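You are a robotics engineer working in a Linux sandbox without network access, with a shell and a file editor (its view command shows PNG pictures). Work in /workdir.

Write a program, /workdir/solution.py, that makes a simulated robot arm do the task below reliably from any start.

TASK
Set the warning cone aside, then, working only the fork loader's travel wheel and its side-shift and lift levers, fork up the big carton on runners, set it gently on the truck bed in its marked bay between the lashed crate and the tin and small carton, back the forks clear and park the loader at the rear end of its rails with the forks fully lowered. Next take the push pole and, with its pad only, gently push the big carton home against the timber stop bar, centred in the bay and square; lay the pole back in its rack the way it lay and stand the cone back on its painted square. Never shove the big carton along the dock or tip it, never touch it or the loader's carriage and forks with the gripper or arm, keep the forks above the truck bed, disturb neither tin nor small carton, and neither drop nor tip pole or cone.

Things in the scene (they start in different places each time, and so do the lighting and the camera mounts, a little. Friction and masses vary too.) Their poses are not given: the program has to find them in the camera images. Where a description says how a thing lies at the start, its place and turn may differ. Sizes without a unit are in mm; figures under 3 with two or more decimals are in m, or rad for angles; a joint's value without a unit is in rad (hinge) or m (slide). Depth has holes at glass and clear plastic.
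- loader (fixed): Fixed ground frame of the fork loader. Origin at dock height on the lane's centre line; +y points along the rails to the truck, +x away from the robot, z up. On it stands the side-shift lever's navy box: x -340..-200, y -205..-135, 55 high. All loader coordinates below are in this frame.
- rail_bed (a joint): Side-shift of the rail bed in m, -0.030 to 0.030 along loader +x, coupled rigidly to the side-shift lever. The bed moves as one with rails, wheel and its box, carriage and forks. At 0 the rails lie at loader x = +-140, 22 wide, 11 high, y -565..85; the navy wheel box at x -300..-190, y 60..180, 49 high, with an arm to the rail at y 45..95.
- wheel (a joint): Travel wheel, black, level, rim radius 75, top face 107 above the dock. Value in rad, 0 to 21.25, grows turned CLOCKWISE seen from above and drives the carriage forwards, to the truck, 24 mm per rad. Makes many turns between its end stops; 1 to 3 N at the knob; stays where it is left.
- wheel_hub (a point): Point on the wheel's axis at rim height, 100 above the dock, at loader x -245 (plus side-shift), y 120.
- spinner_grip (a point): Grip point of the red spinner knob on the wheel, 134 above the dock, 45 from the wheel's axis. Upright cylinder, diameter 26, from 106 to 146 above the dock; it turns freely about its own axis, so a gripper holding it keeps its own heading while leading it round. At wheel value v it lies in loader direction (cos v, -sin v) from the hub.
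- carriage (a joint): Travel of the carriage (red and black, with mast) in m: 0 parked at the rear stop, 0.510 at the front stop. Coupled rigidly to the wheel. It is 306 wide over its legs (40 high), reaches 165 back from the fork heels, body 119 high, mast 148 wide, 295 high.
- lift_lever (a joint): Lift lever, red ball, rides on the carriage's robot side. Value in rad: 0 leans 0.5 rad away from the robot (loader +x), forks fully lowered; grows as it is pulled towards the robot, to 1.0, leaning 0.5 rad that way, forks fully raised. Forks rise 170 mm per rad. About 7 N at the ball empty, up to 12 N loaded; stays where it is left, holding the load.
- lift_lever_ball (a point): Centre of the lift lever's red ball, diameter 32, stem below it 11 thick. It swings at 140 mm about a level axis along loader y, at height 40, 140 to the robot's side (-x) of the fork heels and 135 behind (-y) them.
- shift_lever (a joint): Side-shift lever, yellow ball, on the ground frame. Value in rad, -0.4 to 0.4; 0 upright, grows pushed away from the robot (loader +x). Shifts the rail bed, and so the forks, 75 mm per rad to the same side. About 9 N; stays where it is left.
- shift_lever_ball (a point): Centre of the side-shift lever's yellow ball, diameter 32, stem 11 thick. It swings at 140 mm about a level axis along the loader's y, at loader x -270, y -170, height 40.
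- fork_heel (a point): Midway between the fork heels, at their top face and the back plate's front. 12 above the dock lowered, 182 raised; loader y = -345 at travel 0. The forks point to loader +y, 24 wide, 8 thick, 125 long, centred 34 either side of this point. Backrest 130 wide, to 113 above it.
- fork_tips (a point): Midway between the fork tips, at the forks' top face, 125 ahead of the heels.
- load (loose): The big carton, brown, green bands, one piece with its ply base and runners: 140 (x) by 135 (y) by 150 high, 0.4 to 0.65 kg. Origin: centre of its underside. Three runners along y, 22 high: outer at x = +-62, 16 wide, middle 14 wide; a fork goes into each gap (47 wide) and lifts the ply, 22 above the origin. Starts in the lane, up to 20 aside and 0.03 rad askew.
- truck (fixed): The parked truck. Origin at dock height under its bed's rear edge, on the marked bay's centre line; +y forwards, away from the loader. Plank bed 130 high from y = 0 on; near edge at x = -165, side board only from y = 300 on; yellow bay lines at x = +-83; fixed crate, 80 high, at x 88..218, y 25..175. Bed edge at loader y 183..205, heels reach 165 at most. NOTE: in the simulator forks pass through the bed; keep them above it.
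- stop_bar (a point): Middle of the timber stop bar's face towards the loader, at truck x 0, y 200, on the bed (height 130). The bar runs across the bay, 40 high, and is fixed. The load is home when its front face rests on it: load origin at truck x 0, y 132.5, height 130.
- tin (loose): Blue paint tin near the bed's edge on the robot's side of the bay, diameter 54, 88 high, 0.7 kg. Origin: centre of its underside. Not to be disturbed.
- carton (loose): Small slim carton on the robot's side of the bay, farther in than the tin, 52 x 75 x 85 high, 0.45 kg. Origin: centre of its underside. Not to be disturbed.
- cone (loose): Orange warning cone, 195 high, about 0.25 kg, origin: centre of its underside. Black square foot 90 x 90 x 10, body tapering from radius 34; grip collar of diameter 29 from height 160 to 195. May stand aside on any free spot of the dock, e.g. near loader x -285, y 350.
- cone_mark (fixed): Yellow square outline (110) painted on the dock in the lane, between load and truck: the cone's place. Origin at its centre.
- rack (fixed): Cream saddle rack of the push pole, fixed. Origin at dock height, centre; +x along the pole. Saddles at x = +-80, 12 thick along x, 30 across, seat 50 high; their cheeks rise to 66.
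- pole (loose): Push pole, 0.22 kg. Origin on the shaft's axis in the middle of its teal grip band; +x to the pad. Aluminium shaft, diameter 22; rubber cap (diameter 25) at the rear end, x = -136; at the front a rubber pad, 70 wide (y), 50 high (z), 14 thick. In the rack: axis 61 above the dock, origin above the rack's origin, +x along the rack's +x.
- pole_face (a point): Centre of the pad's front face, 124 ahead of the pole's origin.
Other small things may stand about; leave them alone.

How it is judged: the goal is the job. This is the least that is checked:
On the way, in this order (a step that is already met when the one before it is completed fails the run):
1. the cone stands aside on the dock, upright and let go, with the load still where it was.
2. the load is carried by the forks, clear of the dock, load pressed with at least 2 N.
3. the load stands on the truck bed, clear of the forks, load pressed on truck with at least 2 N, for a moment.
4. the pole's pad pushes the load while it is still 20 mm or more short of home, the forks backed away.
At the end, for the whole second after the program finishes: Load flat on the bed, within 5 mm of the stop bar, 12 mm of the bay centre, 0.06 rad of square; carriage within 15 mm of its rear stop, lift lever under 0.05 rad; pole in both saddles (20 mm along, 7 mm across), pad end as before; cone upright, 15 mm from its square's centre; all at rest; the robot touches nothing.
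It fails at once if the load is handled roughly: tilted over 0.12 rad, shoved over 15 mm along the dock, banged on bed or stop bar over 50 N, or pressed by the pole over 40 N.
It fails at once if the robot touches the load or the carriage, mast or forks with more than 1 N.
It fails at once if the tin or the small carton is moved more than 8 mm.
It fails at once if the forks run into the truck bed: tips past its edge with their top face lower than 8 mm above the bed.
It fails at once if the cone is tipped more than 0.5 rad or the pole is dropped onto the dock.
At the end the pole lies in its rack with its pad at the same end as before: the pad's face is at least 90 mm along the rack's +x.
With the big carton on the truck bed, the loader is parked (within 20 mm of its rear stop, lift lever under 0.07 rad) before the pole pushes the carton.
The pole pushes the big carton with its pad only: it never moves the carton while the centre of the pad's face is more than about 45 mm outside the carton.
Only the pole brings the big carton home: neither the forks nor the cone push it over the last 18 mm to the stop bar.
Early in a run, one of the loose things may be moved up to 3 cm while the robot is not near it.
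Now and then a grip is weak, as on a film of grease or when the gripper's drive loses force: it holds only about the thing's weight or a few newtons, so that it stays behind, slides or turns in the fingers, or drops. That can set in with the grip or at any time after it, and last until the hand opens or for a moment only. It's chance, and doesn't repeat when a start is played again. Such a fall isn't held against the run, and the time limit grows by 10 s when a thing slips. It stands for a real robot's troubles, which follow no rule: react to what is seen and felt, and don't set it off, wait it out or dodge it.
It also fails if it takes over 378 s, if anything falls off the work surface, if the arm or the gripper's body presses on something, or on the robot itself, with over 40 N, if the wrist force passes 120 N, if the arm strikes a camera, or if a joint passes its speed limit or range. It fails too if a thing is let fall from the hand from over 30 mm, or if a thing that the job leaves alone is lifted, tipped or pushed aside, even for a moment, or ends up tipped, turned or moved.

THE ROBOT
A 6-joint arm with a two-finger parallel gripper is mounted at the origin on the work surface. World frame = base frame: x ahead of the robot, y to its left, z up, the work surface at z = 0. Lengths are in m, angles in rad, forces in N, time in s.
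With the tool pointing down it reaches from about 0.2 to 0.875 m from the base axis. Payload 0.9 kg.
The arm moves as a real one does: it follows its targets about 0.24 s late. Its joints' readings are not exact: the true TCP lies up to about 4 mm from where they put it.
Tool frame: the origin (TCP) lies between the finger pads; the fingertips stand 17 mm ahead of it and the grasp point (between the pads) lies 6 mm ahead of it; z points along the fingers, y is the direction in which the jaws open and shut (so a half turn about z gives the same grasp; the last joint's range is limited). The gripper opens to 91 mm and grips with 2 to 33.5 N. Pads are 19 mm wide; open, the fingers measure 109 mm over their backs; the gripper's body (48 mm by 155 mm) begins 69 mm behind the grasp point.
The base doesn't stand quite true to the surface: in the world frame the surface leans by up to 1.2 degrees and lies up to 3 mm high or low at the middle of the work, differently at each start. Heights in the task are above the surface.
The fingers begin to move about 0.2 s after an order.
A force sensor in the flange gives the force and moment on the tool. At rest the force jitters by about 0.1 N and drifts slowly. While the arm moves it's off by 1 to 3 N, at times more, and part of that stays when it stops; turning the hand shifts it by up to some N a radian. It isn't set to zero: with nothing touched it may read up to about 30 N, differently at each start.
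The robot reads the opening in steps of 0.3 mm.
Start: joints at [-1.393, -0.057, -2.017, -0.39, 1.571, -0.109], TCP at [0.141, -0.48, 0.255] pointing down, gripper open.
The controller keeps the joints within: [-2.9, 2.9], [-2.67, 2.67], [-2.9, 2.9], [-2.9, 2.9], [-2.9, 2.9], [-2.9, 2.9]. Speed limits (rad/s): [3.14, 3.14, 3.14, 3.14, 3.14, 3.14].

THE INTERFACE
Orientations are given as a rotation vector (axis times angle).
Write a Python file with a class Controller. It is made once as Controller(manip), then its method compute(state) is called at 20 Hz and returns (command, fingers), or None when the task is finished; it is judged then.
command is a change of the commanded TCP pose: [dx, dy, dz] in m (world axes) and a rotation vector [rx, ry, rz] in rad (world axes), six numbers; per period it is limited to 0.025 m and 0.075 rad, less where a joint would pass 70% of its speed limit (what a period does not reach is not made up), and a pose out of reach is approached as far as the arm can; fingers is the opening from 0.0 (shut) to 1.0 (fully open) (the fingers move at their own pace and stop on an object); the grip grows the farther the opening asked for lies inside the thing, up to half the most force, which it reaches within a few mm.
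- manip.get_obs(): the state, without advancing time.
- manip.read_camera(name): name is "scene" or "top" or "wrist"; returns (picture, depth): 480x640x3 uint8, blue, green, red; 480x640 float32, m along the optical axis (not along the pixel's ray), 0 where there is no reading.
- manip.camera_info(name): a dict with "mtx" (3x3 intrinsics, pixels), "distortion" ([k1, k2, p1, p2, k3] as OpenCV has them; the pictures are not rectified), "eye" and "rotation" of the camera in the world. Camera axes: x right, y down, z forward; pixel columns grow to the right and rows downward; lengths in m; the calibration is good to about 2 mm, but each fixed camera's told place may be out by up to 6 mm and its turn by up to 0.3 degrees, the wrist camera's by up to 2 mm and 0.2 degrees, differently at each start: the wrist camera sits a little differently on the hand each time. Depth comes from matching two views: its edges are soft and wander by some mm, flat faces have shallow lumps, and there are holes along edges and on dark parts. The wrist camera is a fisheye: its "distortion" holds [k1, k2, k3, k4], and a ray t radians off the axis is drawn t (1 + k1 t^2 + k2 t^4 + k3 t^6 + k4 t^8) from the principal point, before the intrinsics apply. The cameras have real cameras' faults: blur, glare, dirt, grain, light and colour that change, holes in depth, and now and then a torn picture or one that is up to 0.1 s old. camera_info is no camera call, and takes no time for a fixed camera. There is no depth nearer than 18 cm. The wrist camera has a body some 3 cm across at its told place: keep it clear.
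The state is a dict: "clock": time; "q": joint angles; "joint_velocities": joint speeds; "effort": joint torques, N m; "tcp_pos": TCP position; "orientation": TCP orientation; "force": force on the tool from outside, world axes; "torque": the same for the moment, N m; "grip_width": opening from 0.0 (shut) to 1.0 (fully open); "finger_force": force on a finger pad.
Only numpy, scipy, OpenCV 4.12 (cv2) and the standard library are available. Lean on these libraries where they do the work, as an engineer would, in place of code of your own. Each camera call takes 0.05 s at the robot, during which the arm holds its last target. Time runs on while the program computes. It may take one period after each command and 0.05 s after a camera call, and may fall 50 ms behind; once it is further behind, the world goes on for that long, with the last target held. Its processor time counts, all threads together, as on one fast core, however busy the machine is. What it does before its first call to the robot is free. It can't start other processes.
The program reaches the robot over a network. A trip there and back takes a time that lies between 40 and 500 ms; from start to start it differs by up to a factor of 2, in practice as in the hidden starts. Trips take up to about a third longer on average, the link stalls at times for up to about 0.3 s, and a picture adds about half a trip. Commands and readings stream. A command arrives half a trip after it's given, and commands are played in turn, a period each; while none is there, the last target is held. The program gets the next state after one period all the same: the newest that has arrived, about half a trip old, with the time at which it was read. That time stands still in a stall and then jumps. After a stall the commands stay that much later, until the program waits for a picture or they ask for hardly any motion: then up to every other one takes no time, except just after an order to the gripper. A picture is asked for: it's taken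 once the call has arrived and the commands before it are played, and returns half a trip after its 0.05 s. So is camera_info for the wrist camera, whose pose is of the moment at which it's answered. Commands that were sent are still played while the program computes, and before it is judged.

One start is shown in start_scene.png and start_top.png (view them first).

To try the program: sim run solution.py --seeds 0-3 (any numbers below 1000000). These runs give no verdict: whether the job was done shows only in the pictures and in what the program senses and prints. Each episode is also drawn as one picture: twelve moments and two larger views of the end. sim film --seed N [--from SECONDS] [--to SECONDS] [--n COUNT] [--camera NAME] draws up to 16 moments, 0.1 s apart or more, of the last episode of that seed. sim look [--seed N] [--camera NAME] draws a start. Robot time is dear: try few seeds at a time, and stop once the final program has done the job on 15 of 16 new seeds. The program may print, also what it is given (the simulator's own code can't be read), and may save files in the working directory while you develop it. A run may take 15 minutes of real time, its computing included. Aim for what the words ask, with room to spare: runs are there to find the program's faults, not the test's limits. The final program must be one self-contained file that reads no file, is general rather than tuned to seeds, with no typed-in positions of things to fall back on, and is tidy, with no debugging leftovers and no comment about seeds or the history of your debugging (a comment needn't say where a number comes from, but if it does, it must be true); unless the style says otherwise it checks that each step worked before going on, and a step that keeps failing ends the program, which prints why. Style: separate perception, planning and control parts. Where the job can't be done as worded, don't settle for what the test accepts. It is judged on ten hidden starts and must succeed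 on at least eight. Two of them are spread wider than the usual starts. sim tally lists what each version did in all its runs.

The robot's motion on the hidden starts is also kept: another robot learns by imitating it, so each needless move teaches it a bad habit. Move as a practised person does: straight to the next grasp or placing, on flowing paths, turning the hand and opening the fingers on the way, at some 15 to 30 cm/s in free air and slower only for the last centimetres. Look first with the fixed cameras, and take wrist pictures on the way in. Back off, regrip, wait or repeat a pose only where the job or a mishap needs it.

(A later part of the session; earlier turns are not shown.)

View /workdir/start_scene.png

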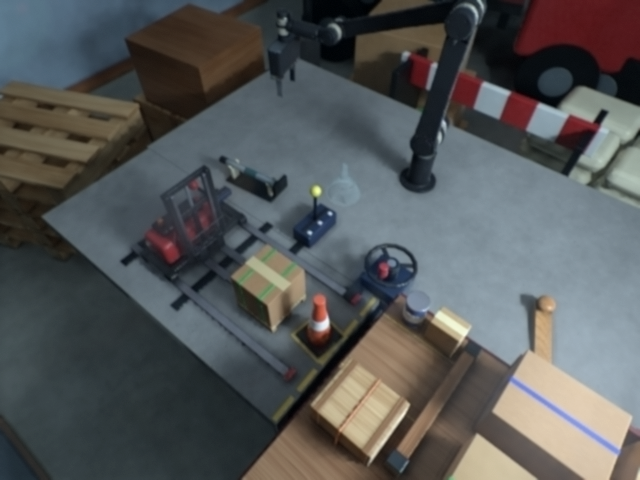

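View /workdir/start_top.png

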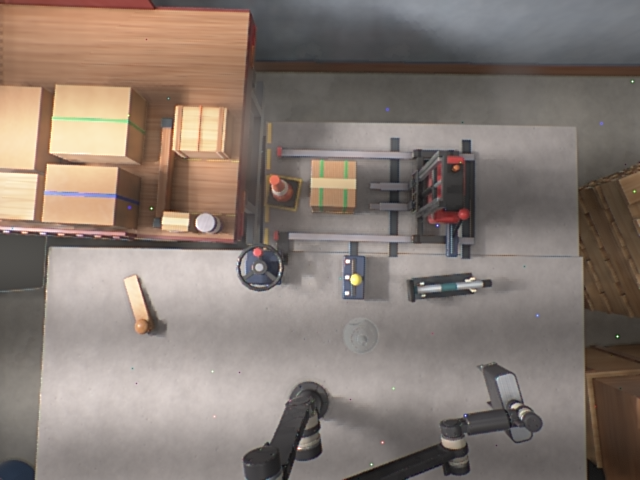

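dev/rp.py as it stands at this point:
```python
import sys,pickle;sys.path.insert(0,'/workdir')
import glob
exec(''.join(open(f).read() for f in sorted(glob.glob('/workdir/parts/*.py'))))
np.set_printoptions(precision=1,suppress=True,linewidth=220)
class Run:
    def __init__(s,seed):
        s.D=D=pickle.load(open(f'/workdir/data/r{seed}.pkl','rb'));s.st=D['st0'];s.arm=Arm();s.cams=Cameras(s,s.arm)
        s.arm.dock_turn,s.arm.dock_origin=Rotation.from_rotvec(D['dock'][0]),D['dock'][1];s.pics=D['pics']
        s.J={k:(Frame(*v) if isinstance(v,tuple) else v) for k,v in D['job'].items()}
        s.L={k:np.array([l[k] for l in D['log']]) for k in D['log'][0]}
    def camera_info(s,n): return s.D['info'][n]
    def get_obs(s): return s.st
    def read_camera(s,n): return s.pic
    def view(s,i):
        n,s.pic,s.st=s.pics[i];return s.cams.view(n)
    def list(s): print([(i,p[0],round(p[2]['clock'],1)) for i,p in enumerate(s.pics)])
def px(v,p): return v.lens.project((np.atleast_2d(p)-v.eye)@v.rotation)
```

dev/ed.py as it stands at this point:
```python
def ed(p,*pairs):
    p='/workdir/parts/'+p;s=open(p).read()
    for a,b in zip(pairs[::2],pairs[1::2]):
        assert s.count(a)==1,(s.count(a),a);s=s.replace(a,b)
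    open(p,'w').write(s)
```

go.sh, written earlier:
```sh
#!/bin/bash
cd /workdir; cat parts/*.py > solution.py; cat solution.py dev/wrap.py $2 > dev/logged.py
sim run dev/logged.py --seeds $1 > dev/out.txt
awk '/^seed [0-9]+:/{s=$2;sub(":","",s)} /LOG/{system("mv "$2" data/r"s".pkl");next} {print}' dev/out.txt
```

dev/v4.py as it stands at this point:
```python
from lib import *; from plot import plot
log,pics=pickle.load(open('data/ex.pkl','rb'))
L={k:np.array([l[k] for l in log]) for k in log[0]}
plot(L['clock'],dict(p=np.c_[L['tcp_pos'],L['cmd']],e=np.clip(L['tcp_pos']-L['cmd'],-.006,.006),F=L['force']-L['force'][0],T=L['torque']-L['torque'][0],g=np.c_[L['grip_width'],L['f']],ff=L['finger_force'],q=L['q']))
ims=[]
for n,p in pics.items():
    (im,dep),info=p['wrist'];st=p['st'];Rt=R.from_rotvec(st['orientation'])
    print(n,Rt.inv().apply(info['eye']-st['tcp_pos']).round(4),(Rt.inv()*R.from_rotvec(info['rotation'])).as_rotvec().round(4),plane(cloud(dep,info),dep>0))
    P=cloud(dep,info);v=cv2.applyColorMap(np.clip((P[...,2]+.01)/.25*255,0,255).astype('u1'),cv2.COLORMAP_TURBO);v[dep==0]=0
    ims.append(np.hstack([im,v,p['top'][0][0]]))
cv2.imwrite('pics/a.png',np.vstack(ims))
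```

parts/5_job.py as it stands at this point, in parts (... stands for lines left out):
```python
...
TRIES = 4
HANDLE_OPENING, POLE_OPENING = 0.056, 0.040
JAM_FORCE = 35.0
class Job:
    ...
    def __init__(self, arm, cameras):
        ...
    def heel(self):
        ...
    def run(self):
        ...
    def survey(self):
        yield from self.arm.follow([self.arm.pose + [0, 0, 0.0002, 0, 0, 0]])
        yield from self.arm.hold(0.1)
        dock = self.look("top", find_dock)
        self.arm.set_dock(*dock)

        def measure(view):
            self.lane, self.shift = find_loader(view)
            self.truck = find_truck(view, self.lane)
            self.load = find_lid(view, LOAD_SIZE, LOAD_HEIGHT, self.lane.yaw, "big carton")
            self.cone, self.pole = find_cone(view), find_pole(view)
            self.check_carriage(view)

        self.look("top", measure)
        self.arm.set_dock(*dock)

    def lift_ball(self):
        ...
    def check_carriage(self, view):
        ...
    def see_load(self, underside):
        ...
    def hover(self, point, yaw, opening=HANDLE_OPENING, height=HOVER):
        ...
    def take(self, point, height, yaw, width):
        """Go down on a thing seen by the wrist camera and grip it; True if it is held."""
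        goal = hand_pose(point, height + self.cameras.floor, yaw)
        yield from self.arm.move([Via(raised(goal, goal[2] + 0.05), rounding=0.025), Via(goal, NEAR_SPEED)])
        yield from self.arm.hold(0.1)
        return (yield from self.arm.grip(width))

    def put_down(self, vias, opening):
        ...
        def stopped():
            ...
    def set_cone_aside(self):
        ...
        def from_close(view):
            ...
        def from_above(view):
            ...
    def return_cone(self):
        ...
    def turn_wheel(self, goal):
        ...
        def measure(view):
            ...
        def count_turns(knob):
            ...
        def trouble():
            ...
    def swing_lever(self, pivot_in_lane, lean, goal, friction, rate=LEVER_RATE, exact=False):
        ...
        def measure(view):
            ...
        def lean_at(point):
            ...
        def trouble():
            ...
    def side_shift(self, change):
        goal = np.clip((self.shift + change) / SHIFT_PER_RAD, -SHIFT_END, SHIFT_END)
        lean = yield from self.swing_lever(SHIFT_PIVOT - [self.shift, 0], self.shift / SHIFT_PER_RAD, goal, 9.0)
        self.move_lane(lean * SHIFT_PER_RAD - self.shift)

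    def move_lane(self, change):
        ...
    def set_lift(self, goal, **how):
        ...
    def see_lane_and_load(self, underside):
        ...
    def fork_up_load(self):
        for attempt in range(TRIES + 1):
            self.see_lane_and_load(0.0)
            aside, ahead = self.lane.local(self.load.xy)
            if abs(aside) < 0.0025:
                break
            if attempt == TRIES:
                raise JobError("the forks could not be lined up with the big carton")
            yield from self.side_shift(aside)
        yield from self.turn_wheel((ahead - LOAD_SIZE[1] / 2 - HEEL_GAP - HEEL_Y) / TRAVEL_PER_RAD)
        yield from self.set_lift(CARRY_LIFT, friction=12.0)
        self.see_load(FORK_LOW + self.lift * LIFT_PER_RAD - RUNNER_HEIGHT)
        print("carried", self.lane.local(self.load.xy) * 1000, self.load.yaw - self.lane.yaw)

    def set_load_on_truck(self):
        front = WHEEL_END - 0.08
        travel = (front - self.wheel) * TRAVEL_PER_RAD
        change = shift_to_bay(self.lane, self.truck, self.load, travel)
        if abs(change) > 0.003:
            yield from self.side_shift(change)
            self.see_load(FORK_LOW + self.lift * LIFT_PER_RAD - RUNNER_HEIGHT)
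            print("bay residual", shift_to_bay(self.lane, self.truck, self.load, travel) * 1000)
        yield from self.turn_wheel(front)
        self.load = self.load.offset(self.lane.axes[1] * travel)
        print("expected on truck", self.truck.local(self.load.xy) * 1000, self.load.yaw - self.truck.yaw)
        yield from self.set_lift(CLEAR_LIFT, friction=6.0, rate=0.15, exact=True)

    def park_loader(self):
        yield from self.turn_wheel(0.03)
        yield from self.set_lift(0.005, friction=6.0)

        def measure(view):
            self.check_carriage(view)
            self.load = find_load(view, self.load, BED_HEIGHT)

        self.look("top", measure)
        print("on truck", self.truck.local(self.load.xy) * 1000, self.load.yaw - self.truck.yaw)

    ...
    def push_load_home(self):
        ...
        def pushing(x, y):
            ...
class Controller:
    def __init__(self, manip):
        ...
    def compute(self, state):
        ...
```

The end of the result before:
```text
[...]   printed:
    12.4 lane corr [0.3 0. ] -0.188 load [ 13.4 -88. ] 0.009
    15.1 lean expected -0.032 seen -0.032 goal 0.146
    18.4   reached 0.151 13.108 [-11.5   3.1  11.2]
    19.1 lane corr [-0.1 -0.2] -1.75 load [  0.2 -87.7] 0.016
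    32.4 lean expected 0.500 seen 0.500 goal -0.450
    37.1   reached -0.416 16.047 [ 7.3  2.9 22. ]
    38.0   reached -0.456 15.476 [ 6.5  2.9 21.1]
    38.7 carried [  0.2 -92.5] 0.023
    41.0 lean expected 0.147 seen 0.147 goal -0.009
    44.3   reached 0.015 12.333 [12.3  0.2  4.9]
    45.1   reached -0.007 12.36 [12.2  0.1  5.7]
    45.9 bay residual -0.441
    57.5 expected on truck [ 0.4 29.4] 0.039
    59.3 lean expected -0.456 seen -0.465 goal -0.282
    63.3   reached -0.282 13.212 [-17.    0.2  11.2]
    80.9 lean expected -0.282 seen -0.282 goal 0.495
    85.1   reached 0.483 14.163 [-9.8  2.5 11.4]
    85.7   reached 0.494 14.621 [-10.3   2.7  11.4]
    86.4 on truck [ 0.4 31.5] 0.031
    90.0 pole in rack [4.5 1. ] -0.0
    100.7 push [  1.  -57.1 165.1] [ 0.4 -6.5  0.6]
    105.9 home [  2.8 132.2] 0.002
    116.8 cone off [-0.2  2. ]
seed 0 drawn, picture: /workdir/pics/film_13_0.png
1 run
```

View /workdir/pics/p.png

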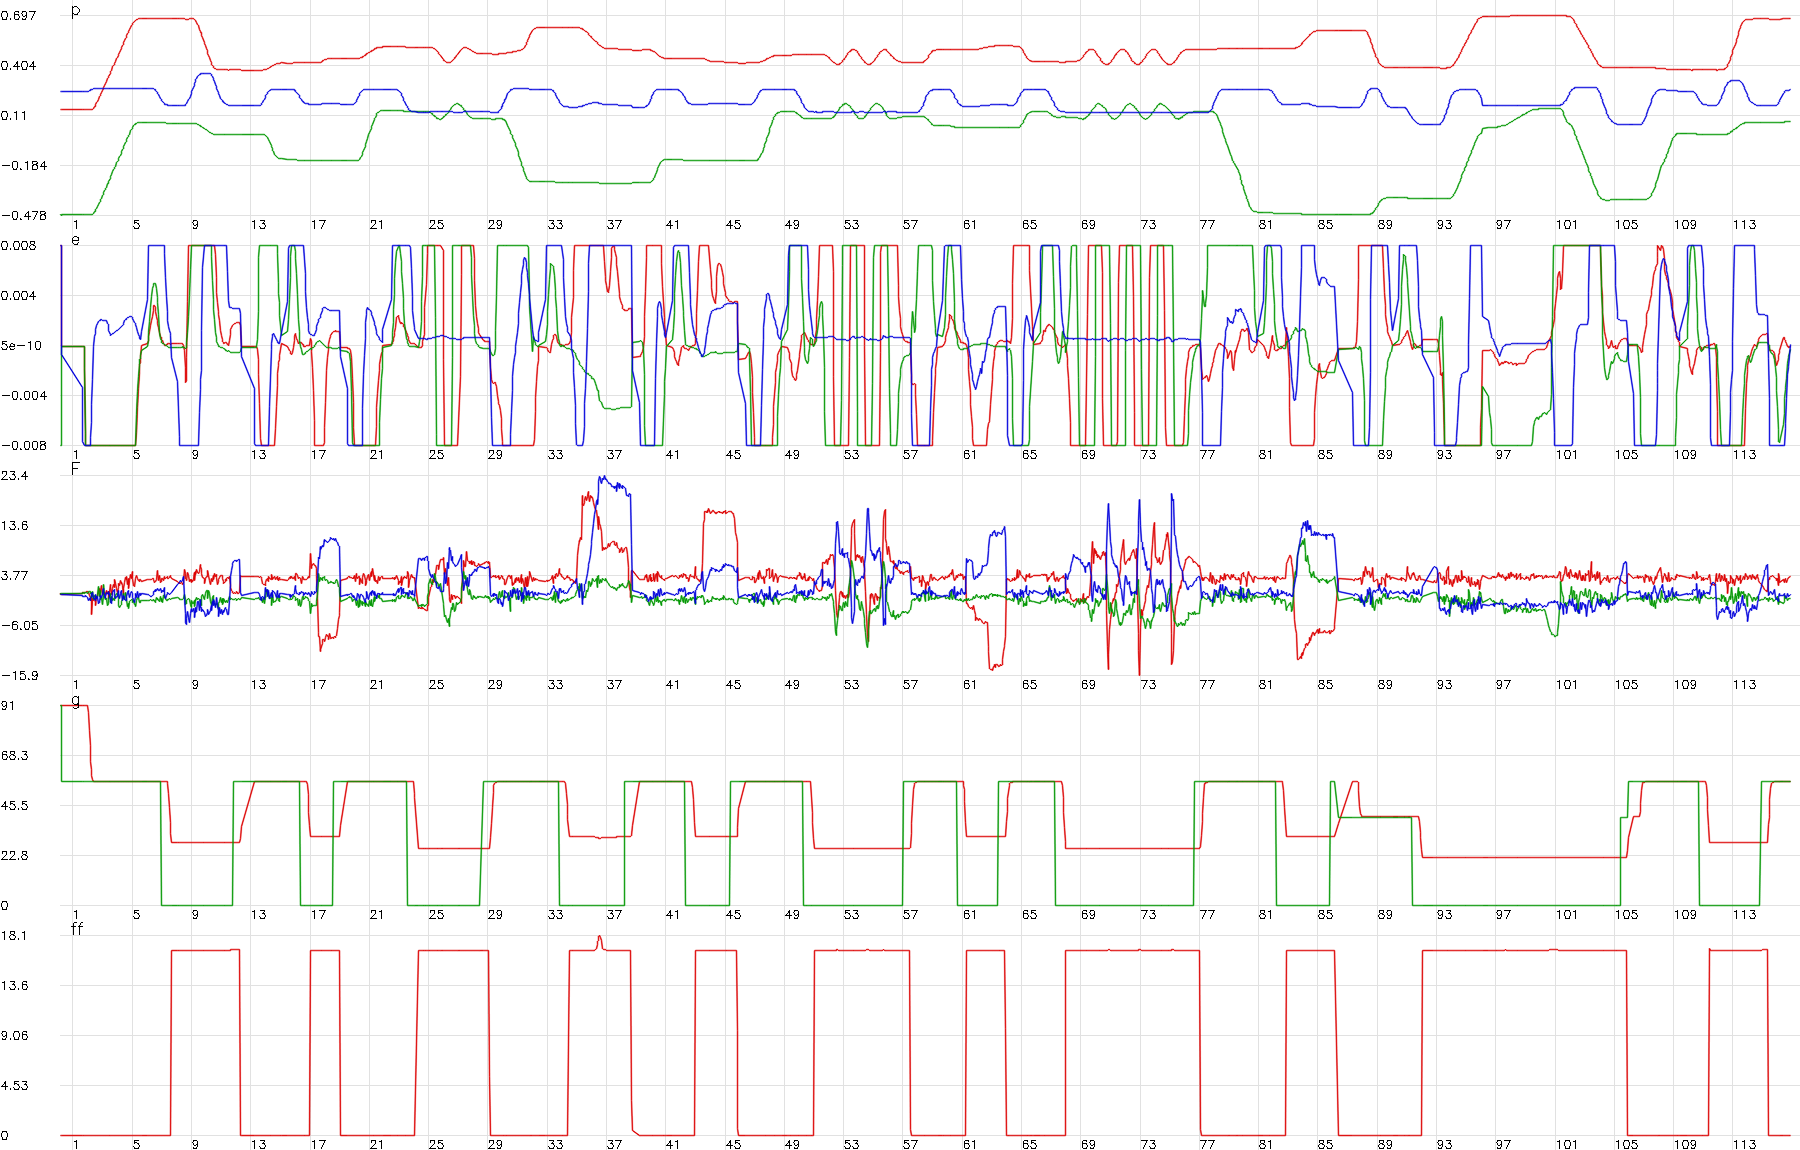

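```bash
cd /workdir; cat > dev/t4.py <<'E'
from rp import *
r=Run(0);r.list();L=r.L
m=np.flatnonzero((L['clock']>61)&(L['clock']<64));xe=L['at'][np.searchsorted(L['clock'],63.3),0]
print(np.c_[L['clock'][m],12+170*(.5-np.arcsin(np.sin(-.282)+(L['at'][m,0]-xe)/.14)),L['force'][m]][::2])
ims=[]
for i,p in enumerate(r.pics):
    t=p[2]['clock']
    if p[0]=='top' and 38<t<47:
        v=r.view(i);P=v.near(np.array([.7,-.085]),.05,.25,.35);print(np.linalg.lstsq(np.c_[P[:,:2]-P[:,:2].mean(0),np.ones(len(P))],P[:,2],rcond=None)[0]*1e3)
    if t>38 and len(ims)<16: ims.append(cv2.putText(p[1][0].copy(),'%d %.1f'%(i,t),(10,460),0,1,(0,255,0),2))
while len(ims)%3: ims.append(ims[0]*0)
cv2.imwrite('pics/a.png',np.vstack([np.hstack(ims[i:i+3]) for i in range(0,len(ims),3)]))
E
python3 dev/t4.py
```

View /workdir/pics/a.png

View /workdir/pics/film_13_0.png

```text
[(0, 'top', 0.6), (1, 'top', 1.2), (2, 'top', 1.6), (3, 'wrist', 6.0), (4, 'top', 8.0), (5, 'top', 12.7), (6, 'top', 13.2), (7, 'wrist', 15.5), (8, 'top', 19.4), (9, 'wrist', 22.4), (10, 'wrist', 32.8), (11, 'top', 39.2), (12, 'wrist', 41.4), (13, 'top', 46.4), (14, 'wrist', 49.2), (15, 'wrist', 59.6), (16, 'wrist', 66.2), (17, 'wrist', 81.3), (18, 'top', 86.9), (19, 'top', 87.3), (20, 'wrist', 90.4), (21, 'wrist', 92.7), (22, 'wrist', 96.5), (23, 'top', 106.3), (24, 'wrist', 109.9), (25, 'wrist', 117.3)]
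[[ 61.  175.8   8.1   6.1 -12.2]
 [ 61.1 175.8   7.2   6.3 -12.6]
 [ 61.2 175.8   7.3   6.4 -12.4]
 [ 61.3 176.1   2.2   6.8  -5.7]
 [ 61.4 176.1   1.8   6.7  -6. ]
 [ 61.5 176.1   1.5   6.4  -5.9]
 [ 61.5 176.1   1.4   6.5  -6. ]
 [ 61.7 176.    1.3   6.4  -6.4]
 [ 61.8 175.6   1.9   7.1  -9.4]
 [ 61.9 174.7   0.2   6.9  -9.7]
 [ 62.  172.6  -0.4   7.5  -9.2]
 [ 62.1 169.2  -0.9   7.   -8.6]
 [ 62.2 166.   -0.9   7.   -8.5]
 [ 62.3 164.3  -1.    7.2  -8.4]
 [ 62.4 161.2  -1.5   7.2  -7. ]
 [ 62.5 159.2  -1.6   7.   -7.1]
 [ 62.6 156.6  -1.2   6.6  -7.1]
 [ 62.7 153.6  -1.5   7.   -6.5]
 [ 62.8 153.   -7.1   6.9  -3.6]
 [ 62.9 151.1 -10.5   7.6  -1. ]
 [ 63.  148.5 -10.7   7.5  -1.2]
 [ 63.1 146.7 -10.    7.6  -0.6]
 [ 63.2 145.6  -9.7   7.4  -0.5]
 [ 63.3 145.1  -9.7   7.5  -1. ]
 [ 63.4 144.8  -9.6   7.2  -1. ]
 [ 63.5 144.7 -10.1   7.2  -0.6]
 [ 63.6 144.6  -9.7   7.1  -0.8]
 [ 63.7 144.6  -9.7   7.1  -0.3]
 [ 63.8 144.6  -7.2   7.   -0. ]
 [ 63.9 144.6  -5.8   6.9   0.5]]
[ -2.4   3.  302.2]
[ -6.6  -4.6 302.1]
```

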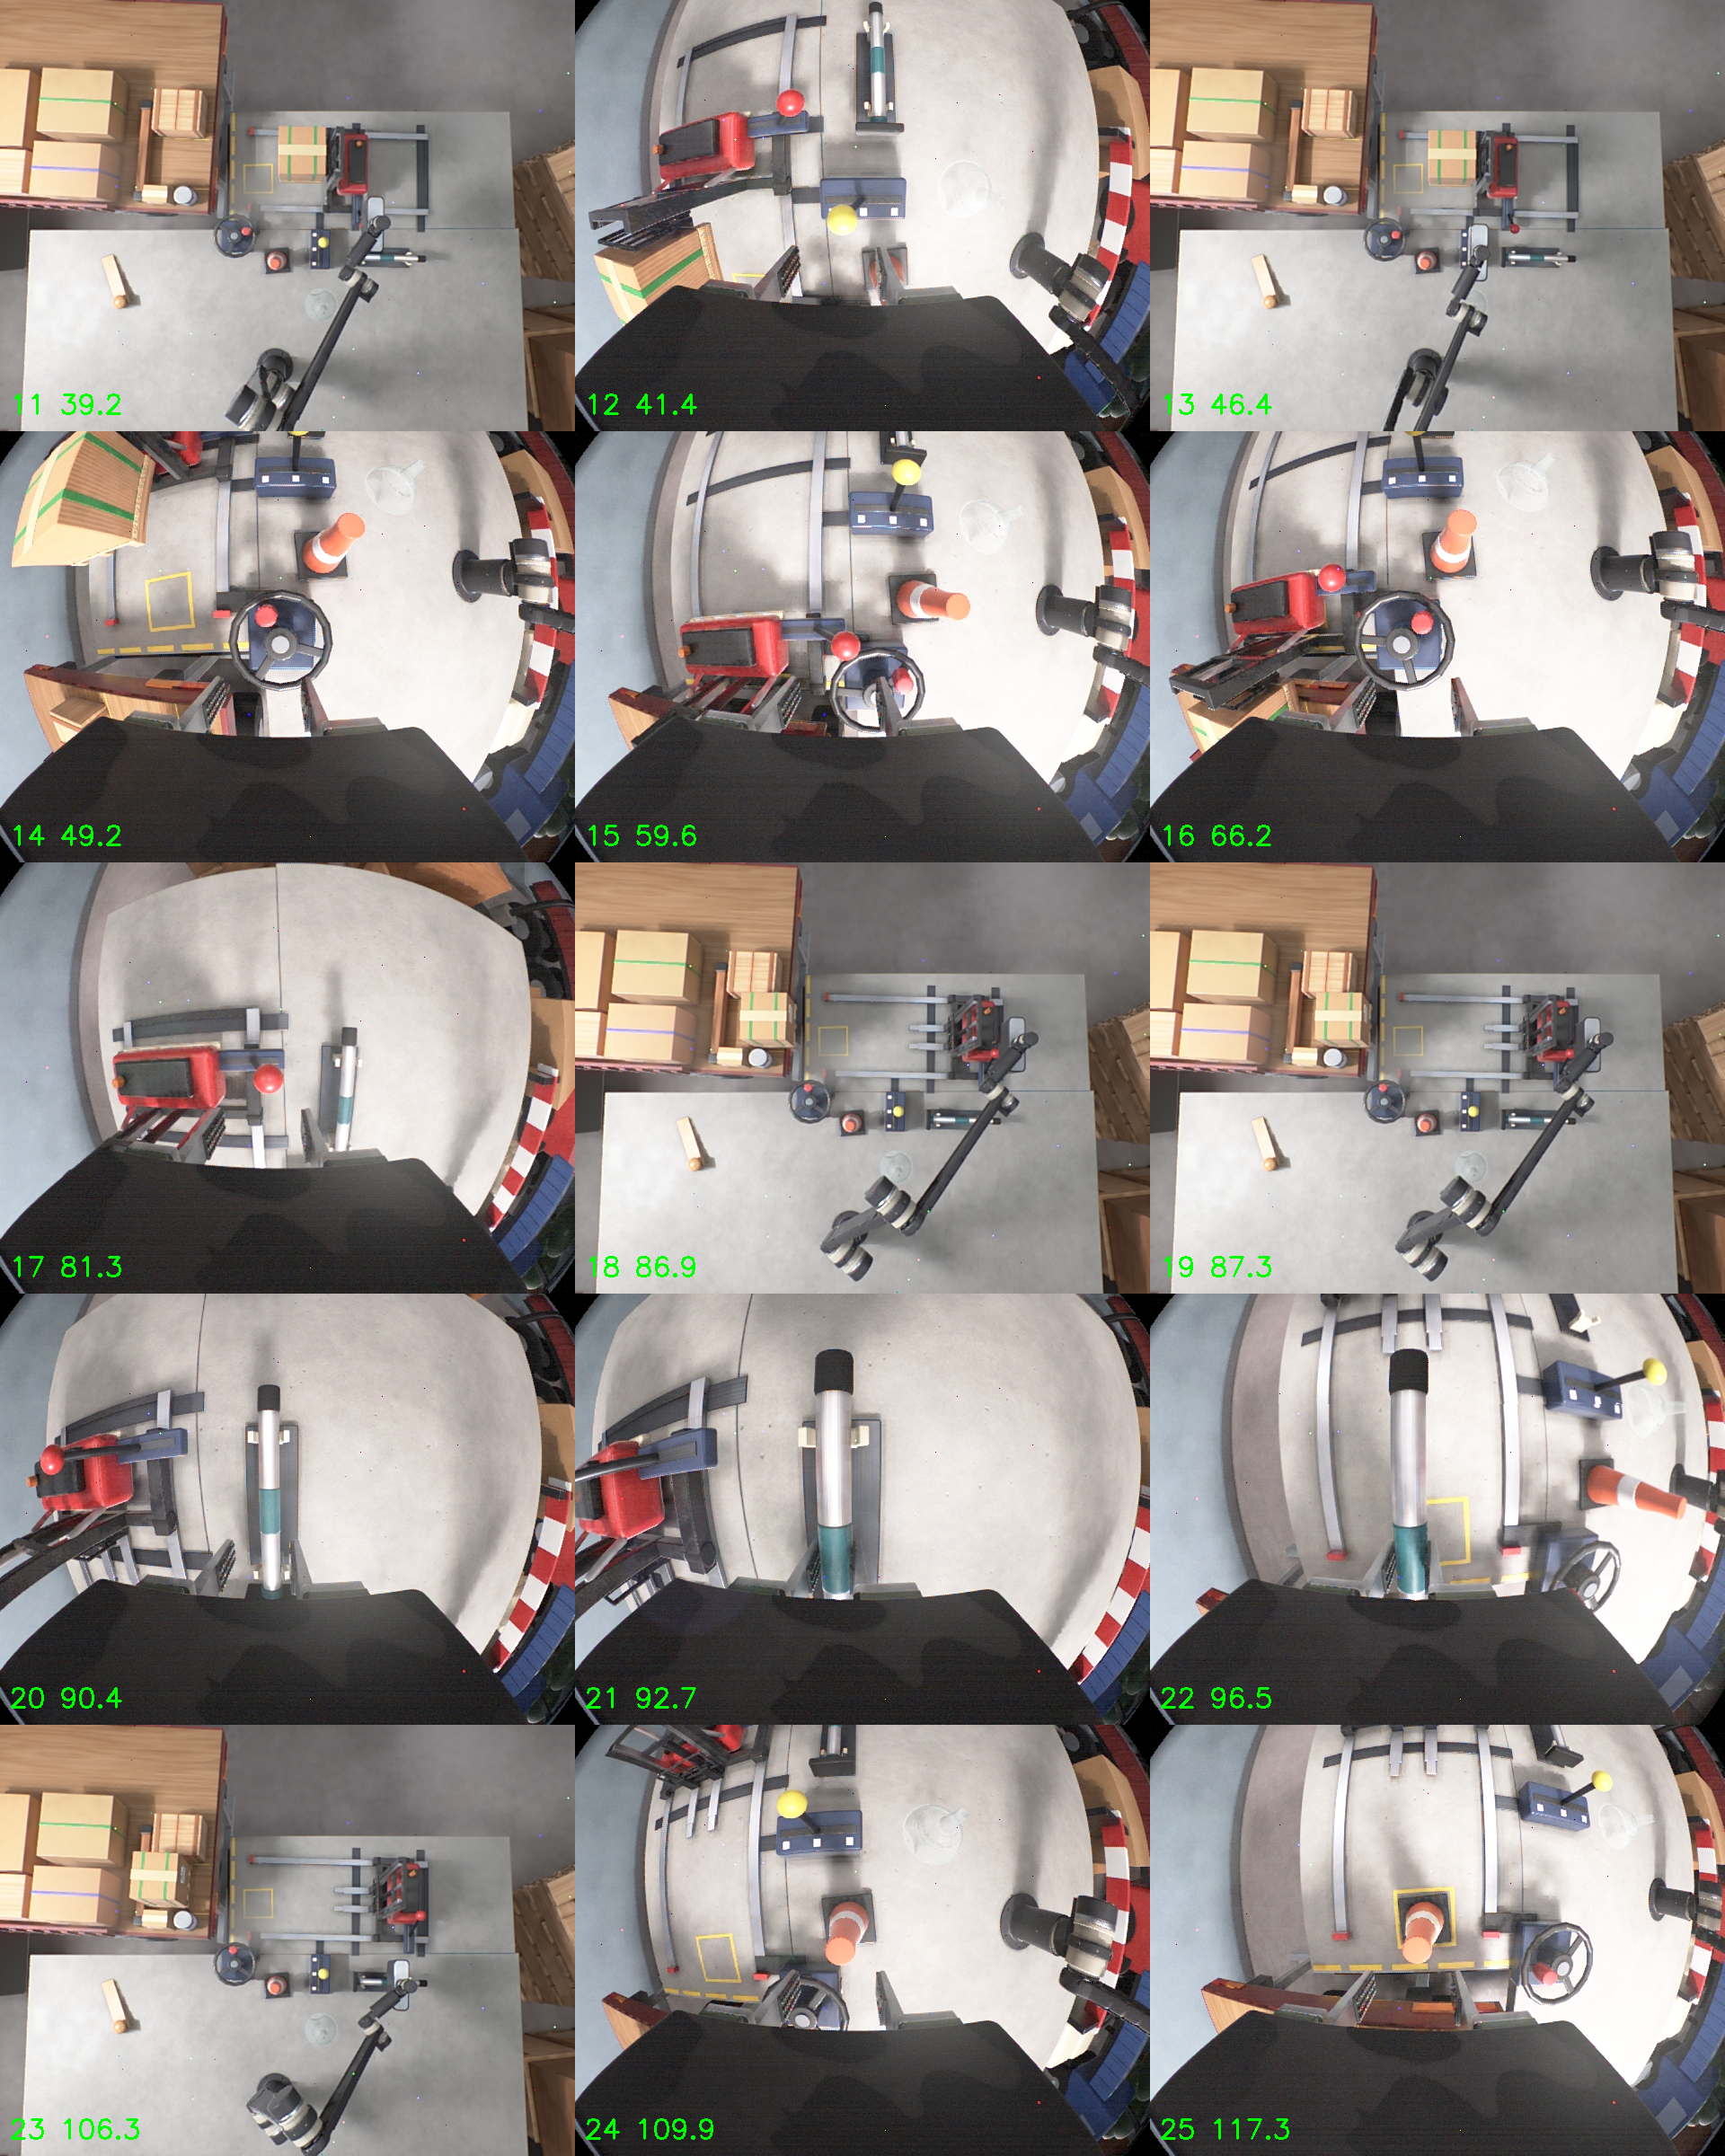

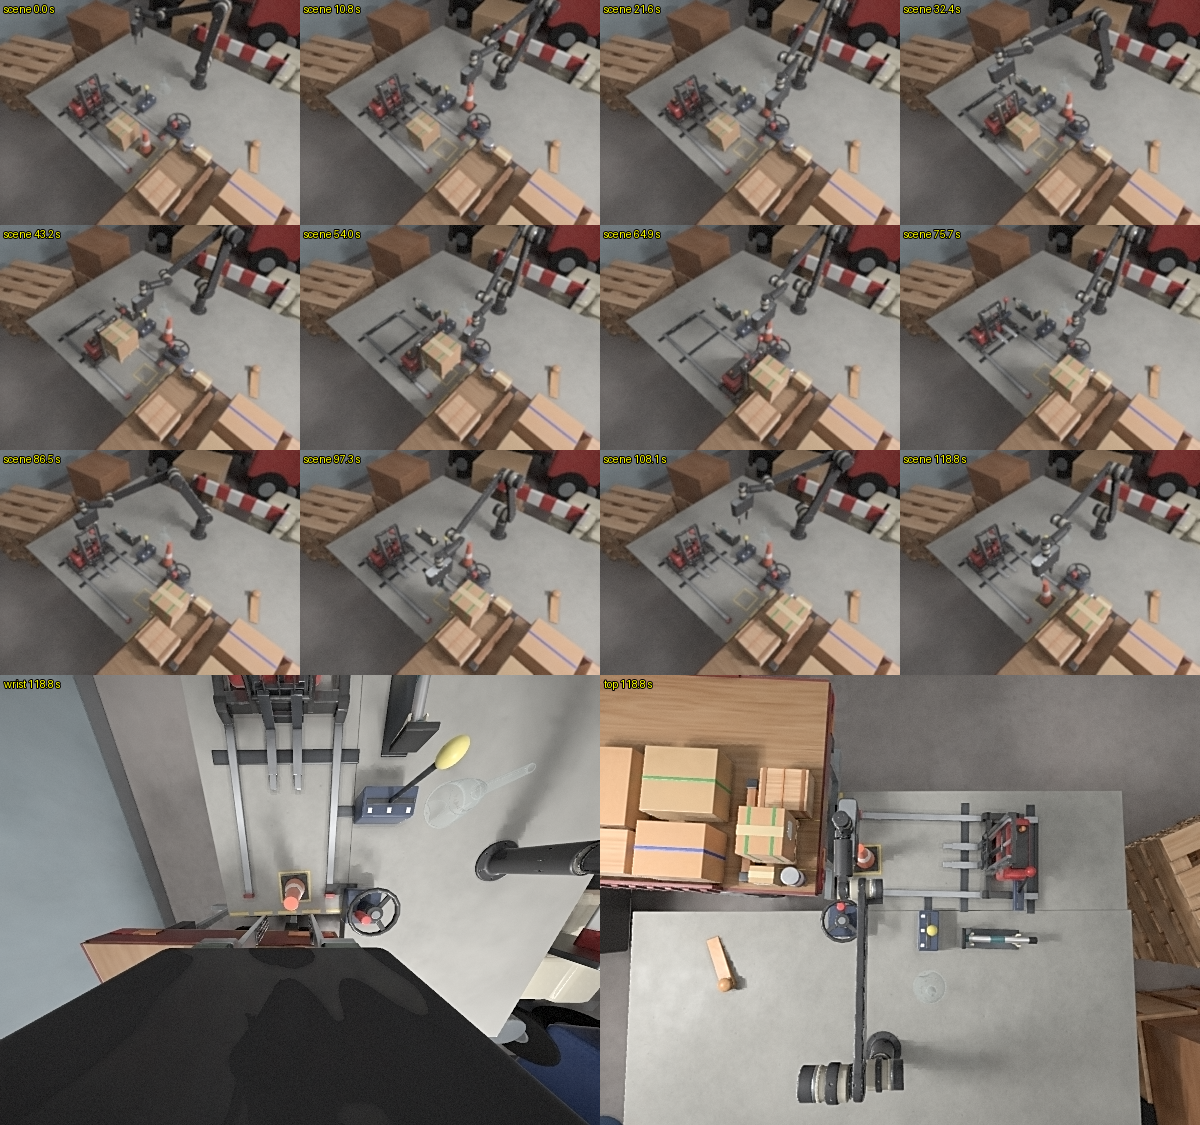

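```bash
cd /workdir/dev; python3 - <<'E'
from ed import ed
ed('5_job.py',"goal, 9.0)","goal, 12.0)","friction=12.0","friction=15.0","(CLEAR_LIFT, friction=6.0","(CLEAR_LIFT, friction=8.0","0.005, friction=6.0","0.005, friction=11.0",
"            self.check_carriage(view)\n            self.load = find_load(view, self.load, BED","            self.load = find_load(view, self.load, BED",
"        yield from self.arm.hold(0.1)\n        return","        yield from self.arm.hold(0.2)\n        return")
E
cd ..; cat > dev/t5.py <<'E'
from rp import *
for s in sys.argv[1:]:
  r=Run(s);L=r.L;m=(abs(L['grip_width']*91-26)<1.2)&(L['finger_force']>5);lab,n=ndimage.label(m)
  for k in range(1,n+1):
    i=np.flatnonzero(lab==k)
    if len(i)<110: continue
    F=L['force'][i]-L['force'][i[0]-8];i=i[35:-35];F=F[35:-35]
    def cf(p): c=np.linalg.lstsq(np.c_[2*p,np.ones(len(p))],(p**2).sum(1),rcond=None)[0];return np.r_[c[:2],np.sqrt(c[2]+c[0]**2+c[1]**2)]
    a,c=cf(L['at'][i,:2]),cf(L['cmd'][i,:2]);d=L['at'][i,:2]-a[:2];ang=np.arctan2(d[:,1],d[:,0]);fr=(F[:,:2]*d).sum(1)/a[2]
    b=np.round(ang/np.pi*6).astype(int)%12
    print(s,(a-c)[:2]*1e3,np.r_[a[2],c[2]]*1e3,np.array([fr[b==j].mean() for j in range(12)]))
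E
time dev/go.sh 1-6; python3 dev/t5.py 0 1 2 3 4 5 6
```

```text
seed 1: ran (117.55 s, 0.34 s of it while the program computed)
  peaks (forces smoothed over 0.04 s; joint_speed as a share of its limit): {'wrist_N': 30.52, 'joint_speed': 0.26}
  printed:
    11.7 lane corr [-0.1  0.2] 0.5 load [  13.3 -112.5] -0.005
    14.0 lean expected -0.284 seen -0.284 goal -0.107
    17.1   reached -0.086 12.478 [-13.3   0.5   6.7]
    17.8   reached -0.090 7.257 [ 6.8 -2.4  4.9]
    18.4   reached -0.110 13.031 [12.2 -0.7  7. ]
    19.1 lane corr [ 0.8 -0.3] -0.875 load [   0.5 -112.2] -0.002
    30.9 lean expected 0.500 seen 0.500 goal -0.450
    35.1   reached -0.414 16.958 [ 4.6  4.3 29.2]
    36.0   reached -0.454 16.91 [ 2.7  4.5 30.8]
    36.8 carried [  -0.3 -120.1] -0.005
    38.9 lean expected -0.101 seen -0.101 goal 0.004
    42.0   reached 0.014 12.636 [-12.6   0.2   4.6]
    42.7 bay residual -1.646
    54.1 expected on truck [ 1.6 46.9] -0.006
    55.8 lean expected -0.454 seen -0.446 goal -0.282
    59.4   reached -0.272 12.206 [-15.3  -2.3   9.1]
    59.9   reached -0.271 -3.984 [-7.8 -1.5 12.2]
    60.5   reached -0.283 4.645 [ 0.5 -2.  14. ]
    77.3 lean expected -0.283 seen -0.283 goal 0.495
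    81.4   reached 0.518 24.437 [-17.    2.7  20.2]
    82.1   reached 0.516 0.231 [ 3.8 -0.5  6.8]
    82.8   reached 0.494 3.492 [7.3 1.9 7.1]
    83.5 on truck [ 4.5 51.2] -0.012
    86.3 pole in rack [0.5 3.3] -0.028
    95.9 push [  0.6 -57.  170.1] [-2.1 -7.9  1.8]
    101.0 home [ -0.2 131.7] 0.002
    115.8 cone off [ 4.3 -0.3]
seed 2: ran (119.17 s, 0.38 s of it while the program computed)
  peaks (forces smoothed over 0.04 s; joint_speed as a share of its limit): {'wrist_N': 23.12, 'joint_speed': 0.24}
  printed:
    16.8 lane corr [-0.2  0.2] 0.813 load [  3.6 -97.6] -0.028
    19.3 lean expected -0.002 seen -0.002 goal 0.046
    22.2   reached 0.045 12.17 [-12.    1.1   3.8]
    22.9 lane corr [-0.3  0.2] 0.625 load [  0.3 -97.5] -0.031
    35.4 lean expected 0.500 seen 0.500 goal -0.450
    40.0   reached -0.455 14.765 [ 9.9  0.7 13.5]
    40.7 carried [   0.6 -101.8] -0.023
    42.9 lean expected 0.042 seen 0.042 goal -0.113
    46.2   reached -0.092 13.258 [12.5  1.9  7.5]
    46.9   reached -0.111 13.725 [12.7  2.1  8.5]
    47.7 bay residual 0.153
    59.2 expected on truck [-0.2 34.1] -0.009
    60.9 lean expected -0.455 seen -0.446 goal -0.282
    64.7   reached -0.276 13.027 [-16.6   0.4  10.5]
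    81.9 lean expected -0.276 seen -0.276 goal 0.495
    86.1   reached 0.515 17.918 [-12.2   3.5  15. ]
    86.8   reached 0.509 0.182 [3.1 3.8 5.5]
    87.5   reached 0.493 4.414 [7.8 5.6 5.6]
    88.2 on truck [-0.7 37.4] -0.006
    90.8 pole in rack [ 0.9 -0.1] 0.018
    101.0 push [  1.  -57.9 162.9] [ 0.2 -7.8  1. ]
    106.4 home [  0.6 131.7] 0.003
    117.3 cone off [ 4.  -1.7]
seed 3: ran (115.21 s, 0.39 s of it while the program computed)
  peaks (forces smoothed over 0.04 s; joint_speed as a share of its limit): {'wrist_N': 27.84, 'joint_speed': 0.26}
  printed:
    11.7 lane corr [ 0.3 -0.1] -0.687 load [  -7.8 -112. ] -0.027
    14.2 lean expected -0.113 seen -0.113 goal -0.218
    17.4   reached -0.199 13.495 [11.9  2.8  8.8]
    18.1   reached -0.216 14.008 [12.1  3.2  9.6]
    18.9 lane corr [ 0.3 -0.3] -0.813 load [  -0.4 -111.9] -0.024
    31.1 lean expected 0.500 seen 0.500 goal -0.450
    35.5   reached -0.457 14.95 [ 9.7  0.2 14.4]
    36.4 carried [  -0.4 -116.7] -0.025
    38.8 lean expected -0.213 seen -0.213 goal 0.066
    42.2   reached 0.087 13.723 [-13.1   4.8  10.9]
    42.8   reached 0.087 4.879 [5.1 1.7 4.3]
    43.5   reached 0.064 11.768 [11.9  4.9  7.5]
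    44.2 bay residual 0.172
    55.8 expected on truck [-0.2 46.3] -0.025
    57.6 lean expected -0.457 seen -0.452 goal -0.282
    61.3   reached -0.280 13.274 [-16.7   0.6  10. ]
    78.7 lean expected -0.280 seen -0.280 goal 0.495
    83.0   reached 0.514 25.283 [-17.7   5.9  20.6]
    83.5   reached 0.515 -17.618 [-12.3   7.4  14.7]
    84.2   reached 0.495 3.036 [7.3 4.2 8. ]
    84.9 on truck [-0.2 51.7] -0.019
    88.0 pole in rack [-0.1  0.4] -0.001
    97.9 push [  0.8 -58.3 168.3] [ 0.9 -8.   0.2]
    102.9 home [ -0.2 132. ] 0.003
    113.4 cone off [ 3.8 -0.7]
seed 4: ran (111.8 s, 0.42 s of it while the program computed)
  peaks (forces smoothed over 0.04 s; joint_speed as a share of its limit): {'wrist_N': 27.08, 'joint_speed': 0.26}
  printed:
    11.9 lane corr [0.1 0.3] -0.063 load [   4.7 -115.6] -0.024
    14.3 lean expected -0.001 seen -0.001 goal 0.061
    17.3   reached 0.068 12.632 [-12.3   0.3   5.2]
    17.9 lane corr [-0.1  0.5] 1.437 load [  -0.9 -115.9] -0.025
    30.0 lean expected 0.500 seen 0.500 goal -0.450
    34.5   reached -0.442 14.506 [ 9.1  1.5 14.7]
    35.2 carried [  -0.9 -117.7] -0.019
    37.5 lean expected 0.069 seen 0.069 goal 0.114
    40.4   reached 0.119 12.654 [-12.1   1.3   5.5]
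    41.1 bay residual -0.467
    52.6 expected on truck [ 0.5 39.8] -0.018
    54.3 lean expected -0.442 seen -0.447 goal -0.282
    58.1   reached -0.275 12.176 [-15.2  -1.5   8.6]
    75.2 lean expected -0.275 seen -0.275 goal 0.495
    79.4   reached 0.507 22.611 [-16.7   5.2  16.4]
    79.9   reached 0.508 -13.746 [-10.    5.8  10.2]
    80.3   reached 0.505 0.535 [3.  3.3 4.5]
    81.0 on truck [ 0.6 41.5] -0.017
    83.7 pole in rack [0.5 0.8] 0.004
    93.6 push [  1.8 -59.1 172.9] [-0.7 -8.5  2.1]
    98.8 home [  1.1 132.2] 0.004
    109.9 cone off [4.4 1.2]
seed 5: ran (116.57 s, 0.32 s of it while the program computed)
  peaks (forces smoothed over 0.04 s; joint_speed as a share of its limit): {'wrist_N': 29.23, 'joint_speed': 0.26}
  printed:
    12.0 lane corr [-0.  0.] -0.312 load [ -30.2 -116.8] -0.028
    14.5 lean expected 0.193 seen 0.193 goal -0.209
    18.1   reached -0.171 14.048 [11.9  2.6 11.7]
    19.0   reached -0.211 13.673 [10.8  3.  13.1]
    19.7 lane corr [-0.5  0.4] 2.25 load [   0.2 -117.2] -0.033
    32.2 lean expected 0.500 seen 0.500 goal -0.450
    36.7   reached -0.468 14.467 [10.8 -0.5 10.9]
    37.6   reached -0.451 5.489 [-3.3 -3.8 -6. ]
    38.2 carried [   0.3 -120.4] -0.028
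    40.6 lean expected -0.213 seen -0.213 goal -0.132
    43.6   reached -0.128 13.064 [-13.5   5.1   3.1]
    44.3 bay residual -0.277
    56.2 expected on truck [ 0.3 27.4] -0.01
    57.9 lean expected -0.451 seen -0.448 goal -0.282
    61.7   reached -0.277 13.205 [-16.5  -0.4   9.6]
    78.8 lean expected -0.277 seen -0.277 goal 0.495
    82.9   reached 0.519 26.557 [-18.1   8.   22.2]
    83.5   reached 0.519 -5.613 [-0.9  5.5 10.5]
    84.3   reached 0.495 3.207 [7.6 5.5 8.2]
    84.9 on truck [ 1.3 32.6] -0.014
    87.7 pole in rack [ 0.8 -0.5] 0.016
    98.3 push [  1.6 -60.7 175. ] [-1.6 -9.6  0.6]
    103.7 home [  1. 132.] 0.004
    114.7 cone off [0.1 0.6]
seed 6: ran (108.04 s, 0.33 s of it while the program computed)
  peaks (forces smoothed over 0.04 s; joint_speed as a share of its limit): {'wrist_N': 29.55, 'joint_speed': 0.25}
  printed:
    11.7 lane corr [-0.2 -0.1] 0.0 load [  -1.8 -103.1] -0.015
    23.9 lean expected 0.500 seen 0.500 goal -0.450
    28.4   reached -0.423 15.687 [ 4.2  4.6 27.5]
    29.3   reached -0.452 15.446 [ 2.3  4.  29.3]
    30.1 carried [  -1.4 -112.9] -0.007
    32.2 lean expected 0.266 seen 0.266 goal 0.042
    35.4   reached 0.069 13.614 [13.8  1.   5.3]
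    36.2   reached 0.045 13.307 [13.4  1.4  6.2]
    37.1 bay residual 0.182
    48.7 expected on truck [-0.2 41.1] -0.026
    50.4 lean expected -0.452 seen -0.443 goal -0.282
    54.0   reached -0.274 12.758 [-16.3   1.5  10.4]
    71.0 lean expected -0.274 seen -0.274 goal 0.495
    75.2   reached 0.519 24.788 [-17.2   3.9  20.3]
    75.8   reached 0.516 0.564 [4.4 0.6 7.5]
    76.5   reached 0.493 3.88 [7.6 1.9 6.9]
    77.1 on truck [ 0.1 51. ] -0.023
    79.8 pole in rack [ 0.1 -0.5] 0.008
    89.6 push [  0.9 -62.2 171.9] [ -4.7 -11.5   1.4]
    95.0 home [ -1.7 132. ] 0.002
    106.3 cone off [3.5 1.1]
seed 1 drawn, picture: /workdir/pics/film_19_1.png
seed 2 drawn, picture: /workdir/pics/film_19_2.png
seed 3 drawn, picture: /workdir/pics/film_19_3.png
seed 4 drawn, picture: /workdir/pics/film_19_4.png
seed 5 drawn, picture: /workdir/pics/film_19_5.png
seed 6 drawn, picture: /workdir/pics/film_19_6.png
6 run
0 [-0.3 -0.3] [44.9 47.9] [12.   6.4 -1.7 -1.5 -0.1  0.9 10.   9.7  1.2  1.5  2.7  4.7]
0 [ 0.1 -0.7] [44.9 47.9] [ 7.   3.1  1.1 -1.  -2.9 -4.9  6.5 11.4  5.7  3.6  1.6  3.6]
1 [0.  2.3] [44.9 47.9] [-3.2  8.3  5.   3.   4.9  7.3 14.4 12.1 -4.  -4.8 -4.3 -4.8]
1 [-0.3  2.6] [44.8 47.9] [ 0.9 14.1 10.   8.7  7.1  9.  14.5  8.1 -1.3 -4.7 -7.4 -6.8]
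2 [ 0.1 -0.8] [44.9 47.9] [14.5  8.8 -2.1 -2.1 -0.6  1.6 -1.4 -1.3  2.   0.8  2.5  4.8]
2 [-0.  -0.8] [44.8 47.9] [12.2  5.8  1.8  0.1 -2.2 -3.   4.8 12.1  6.2  3.6  2.7  5.4]
3 [-0.5 -1.2] [44.9 47.9] [ 9.9  3.3 -2.5 -1.7 -0.3  2.2  9.2 12.1  2.2  0.3  1.9  5. ]
3 [ 0.4 -1.3] [44.8 47.9] [12.2 -2.6 -1.2 -1.7 -2.7 -2.8  5.9 13.9  8.1  5.8  4.1  5.9]
4 [-0.2 -0.1] [44.9 47.9] [-1.9  1.1  0.4  0.4  2.5  3.8 10.5  8.7 -3.7 -3.9 -3.9 -3.4]
4 [ 0.  -0.4] [44.9 47.9] [ 3.4  0.7 -0.5 -1.3 -3.2 -3.2  7.3 11.4  3.4  1.1 -0.   0.5]
5 [-0.1 -1.3] [44.9 47.9] [10.6  9.  -2.  -1.1  0.7  2.3  7.3  8.5  0.5 -0.   1.6  4.5]
5 [ 0.  -0.7] [44.9 47.9] [ 8.   7.3  2.7  0.4 -1.6 -2.9  2.9  8.8  4.1  2.6  1.3  2.9]
6 [ 0.3 -0.6] [44.9 47.9] [10.2  7.4 -1.3 -1.6 -0.6  1.5 10.5 10.9 -0.5  0.4  2.3  3.3]
6 [0.5 0.1] [44.9 47.9] [ 7.7  8.6  3.2  1.4 -0.8  0.7  8.7  6.8  2.6  0.8 -0.9 -1.4]

real	3m4.196s
user	0m0.052s
sys	0m0.008s
```

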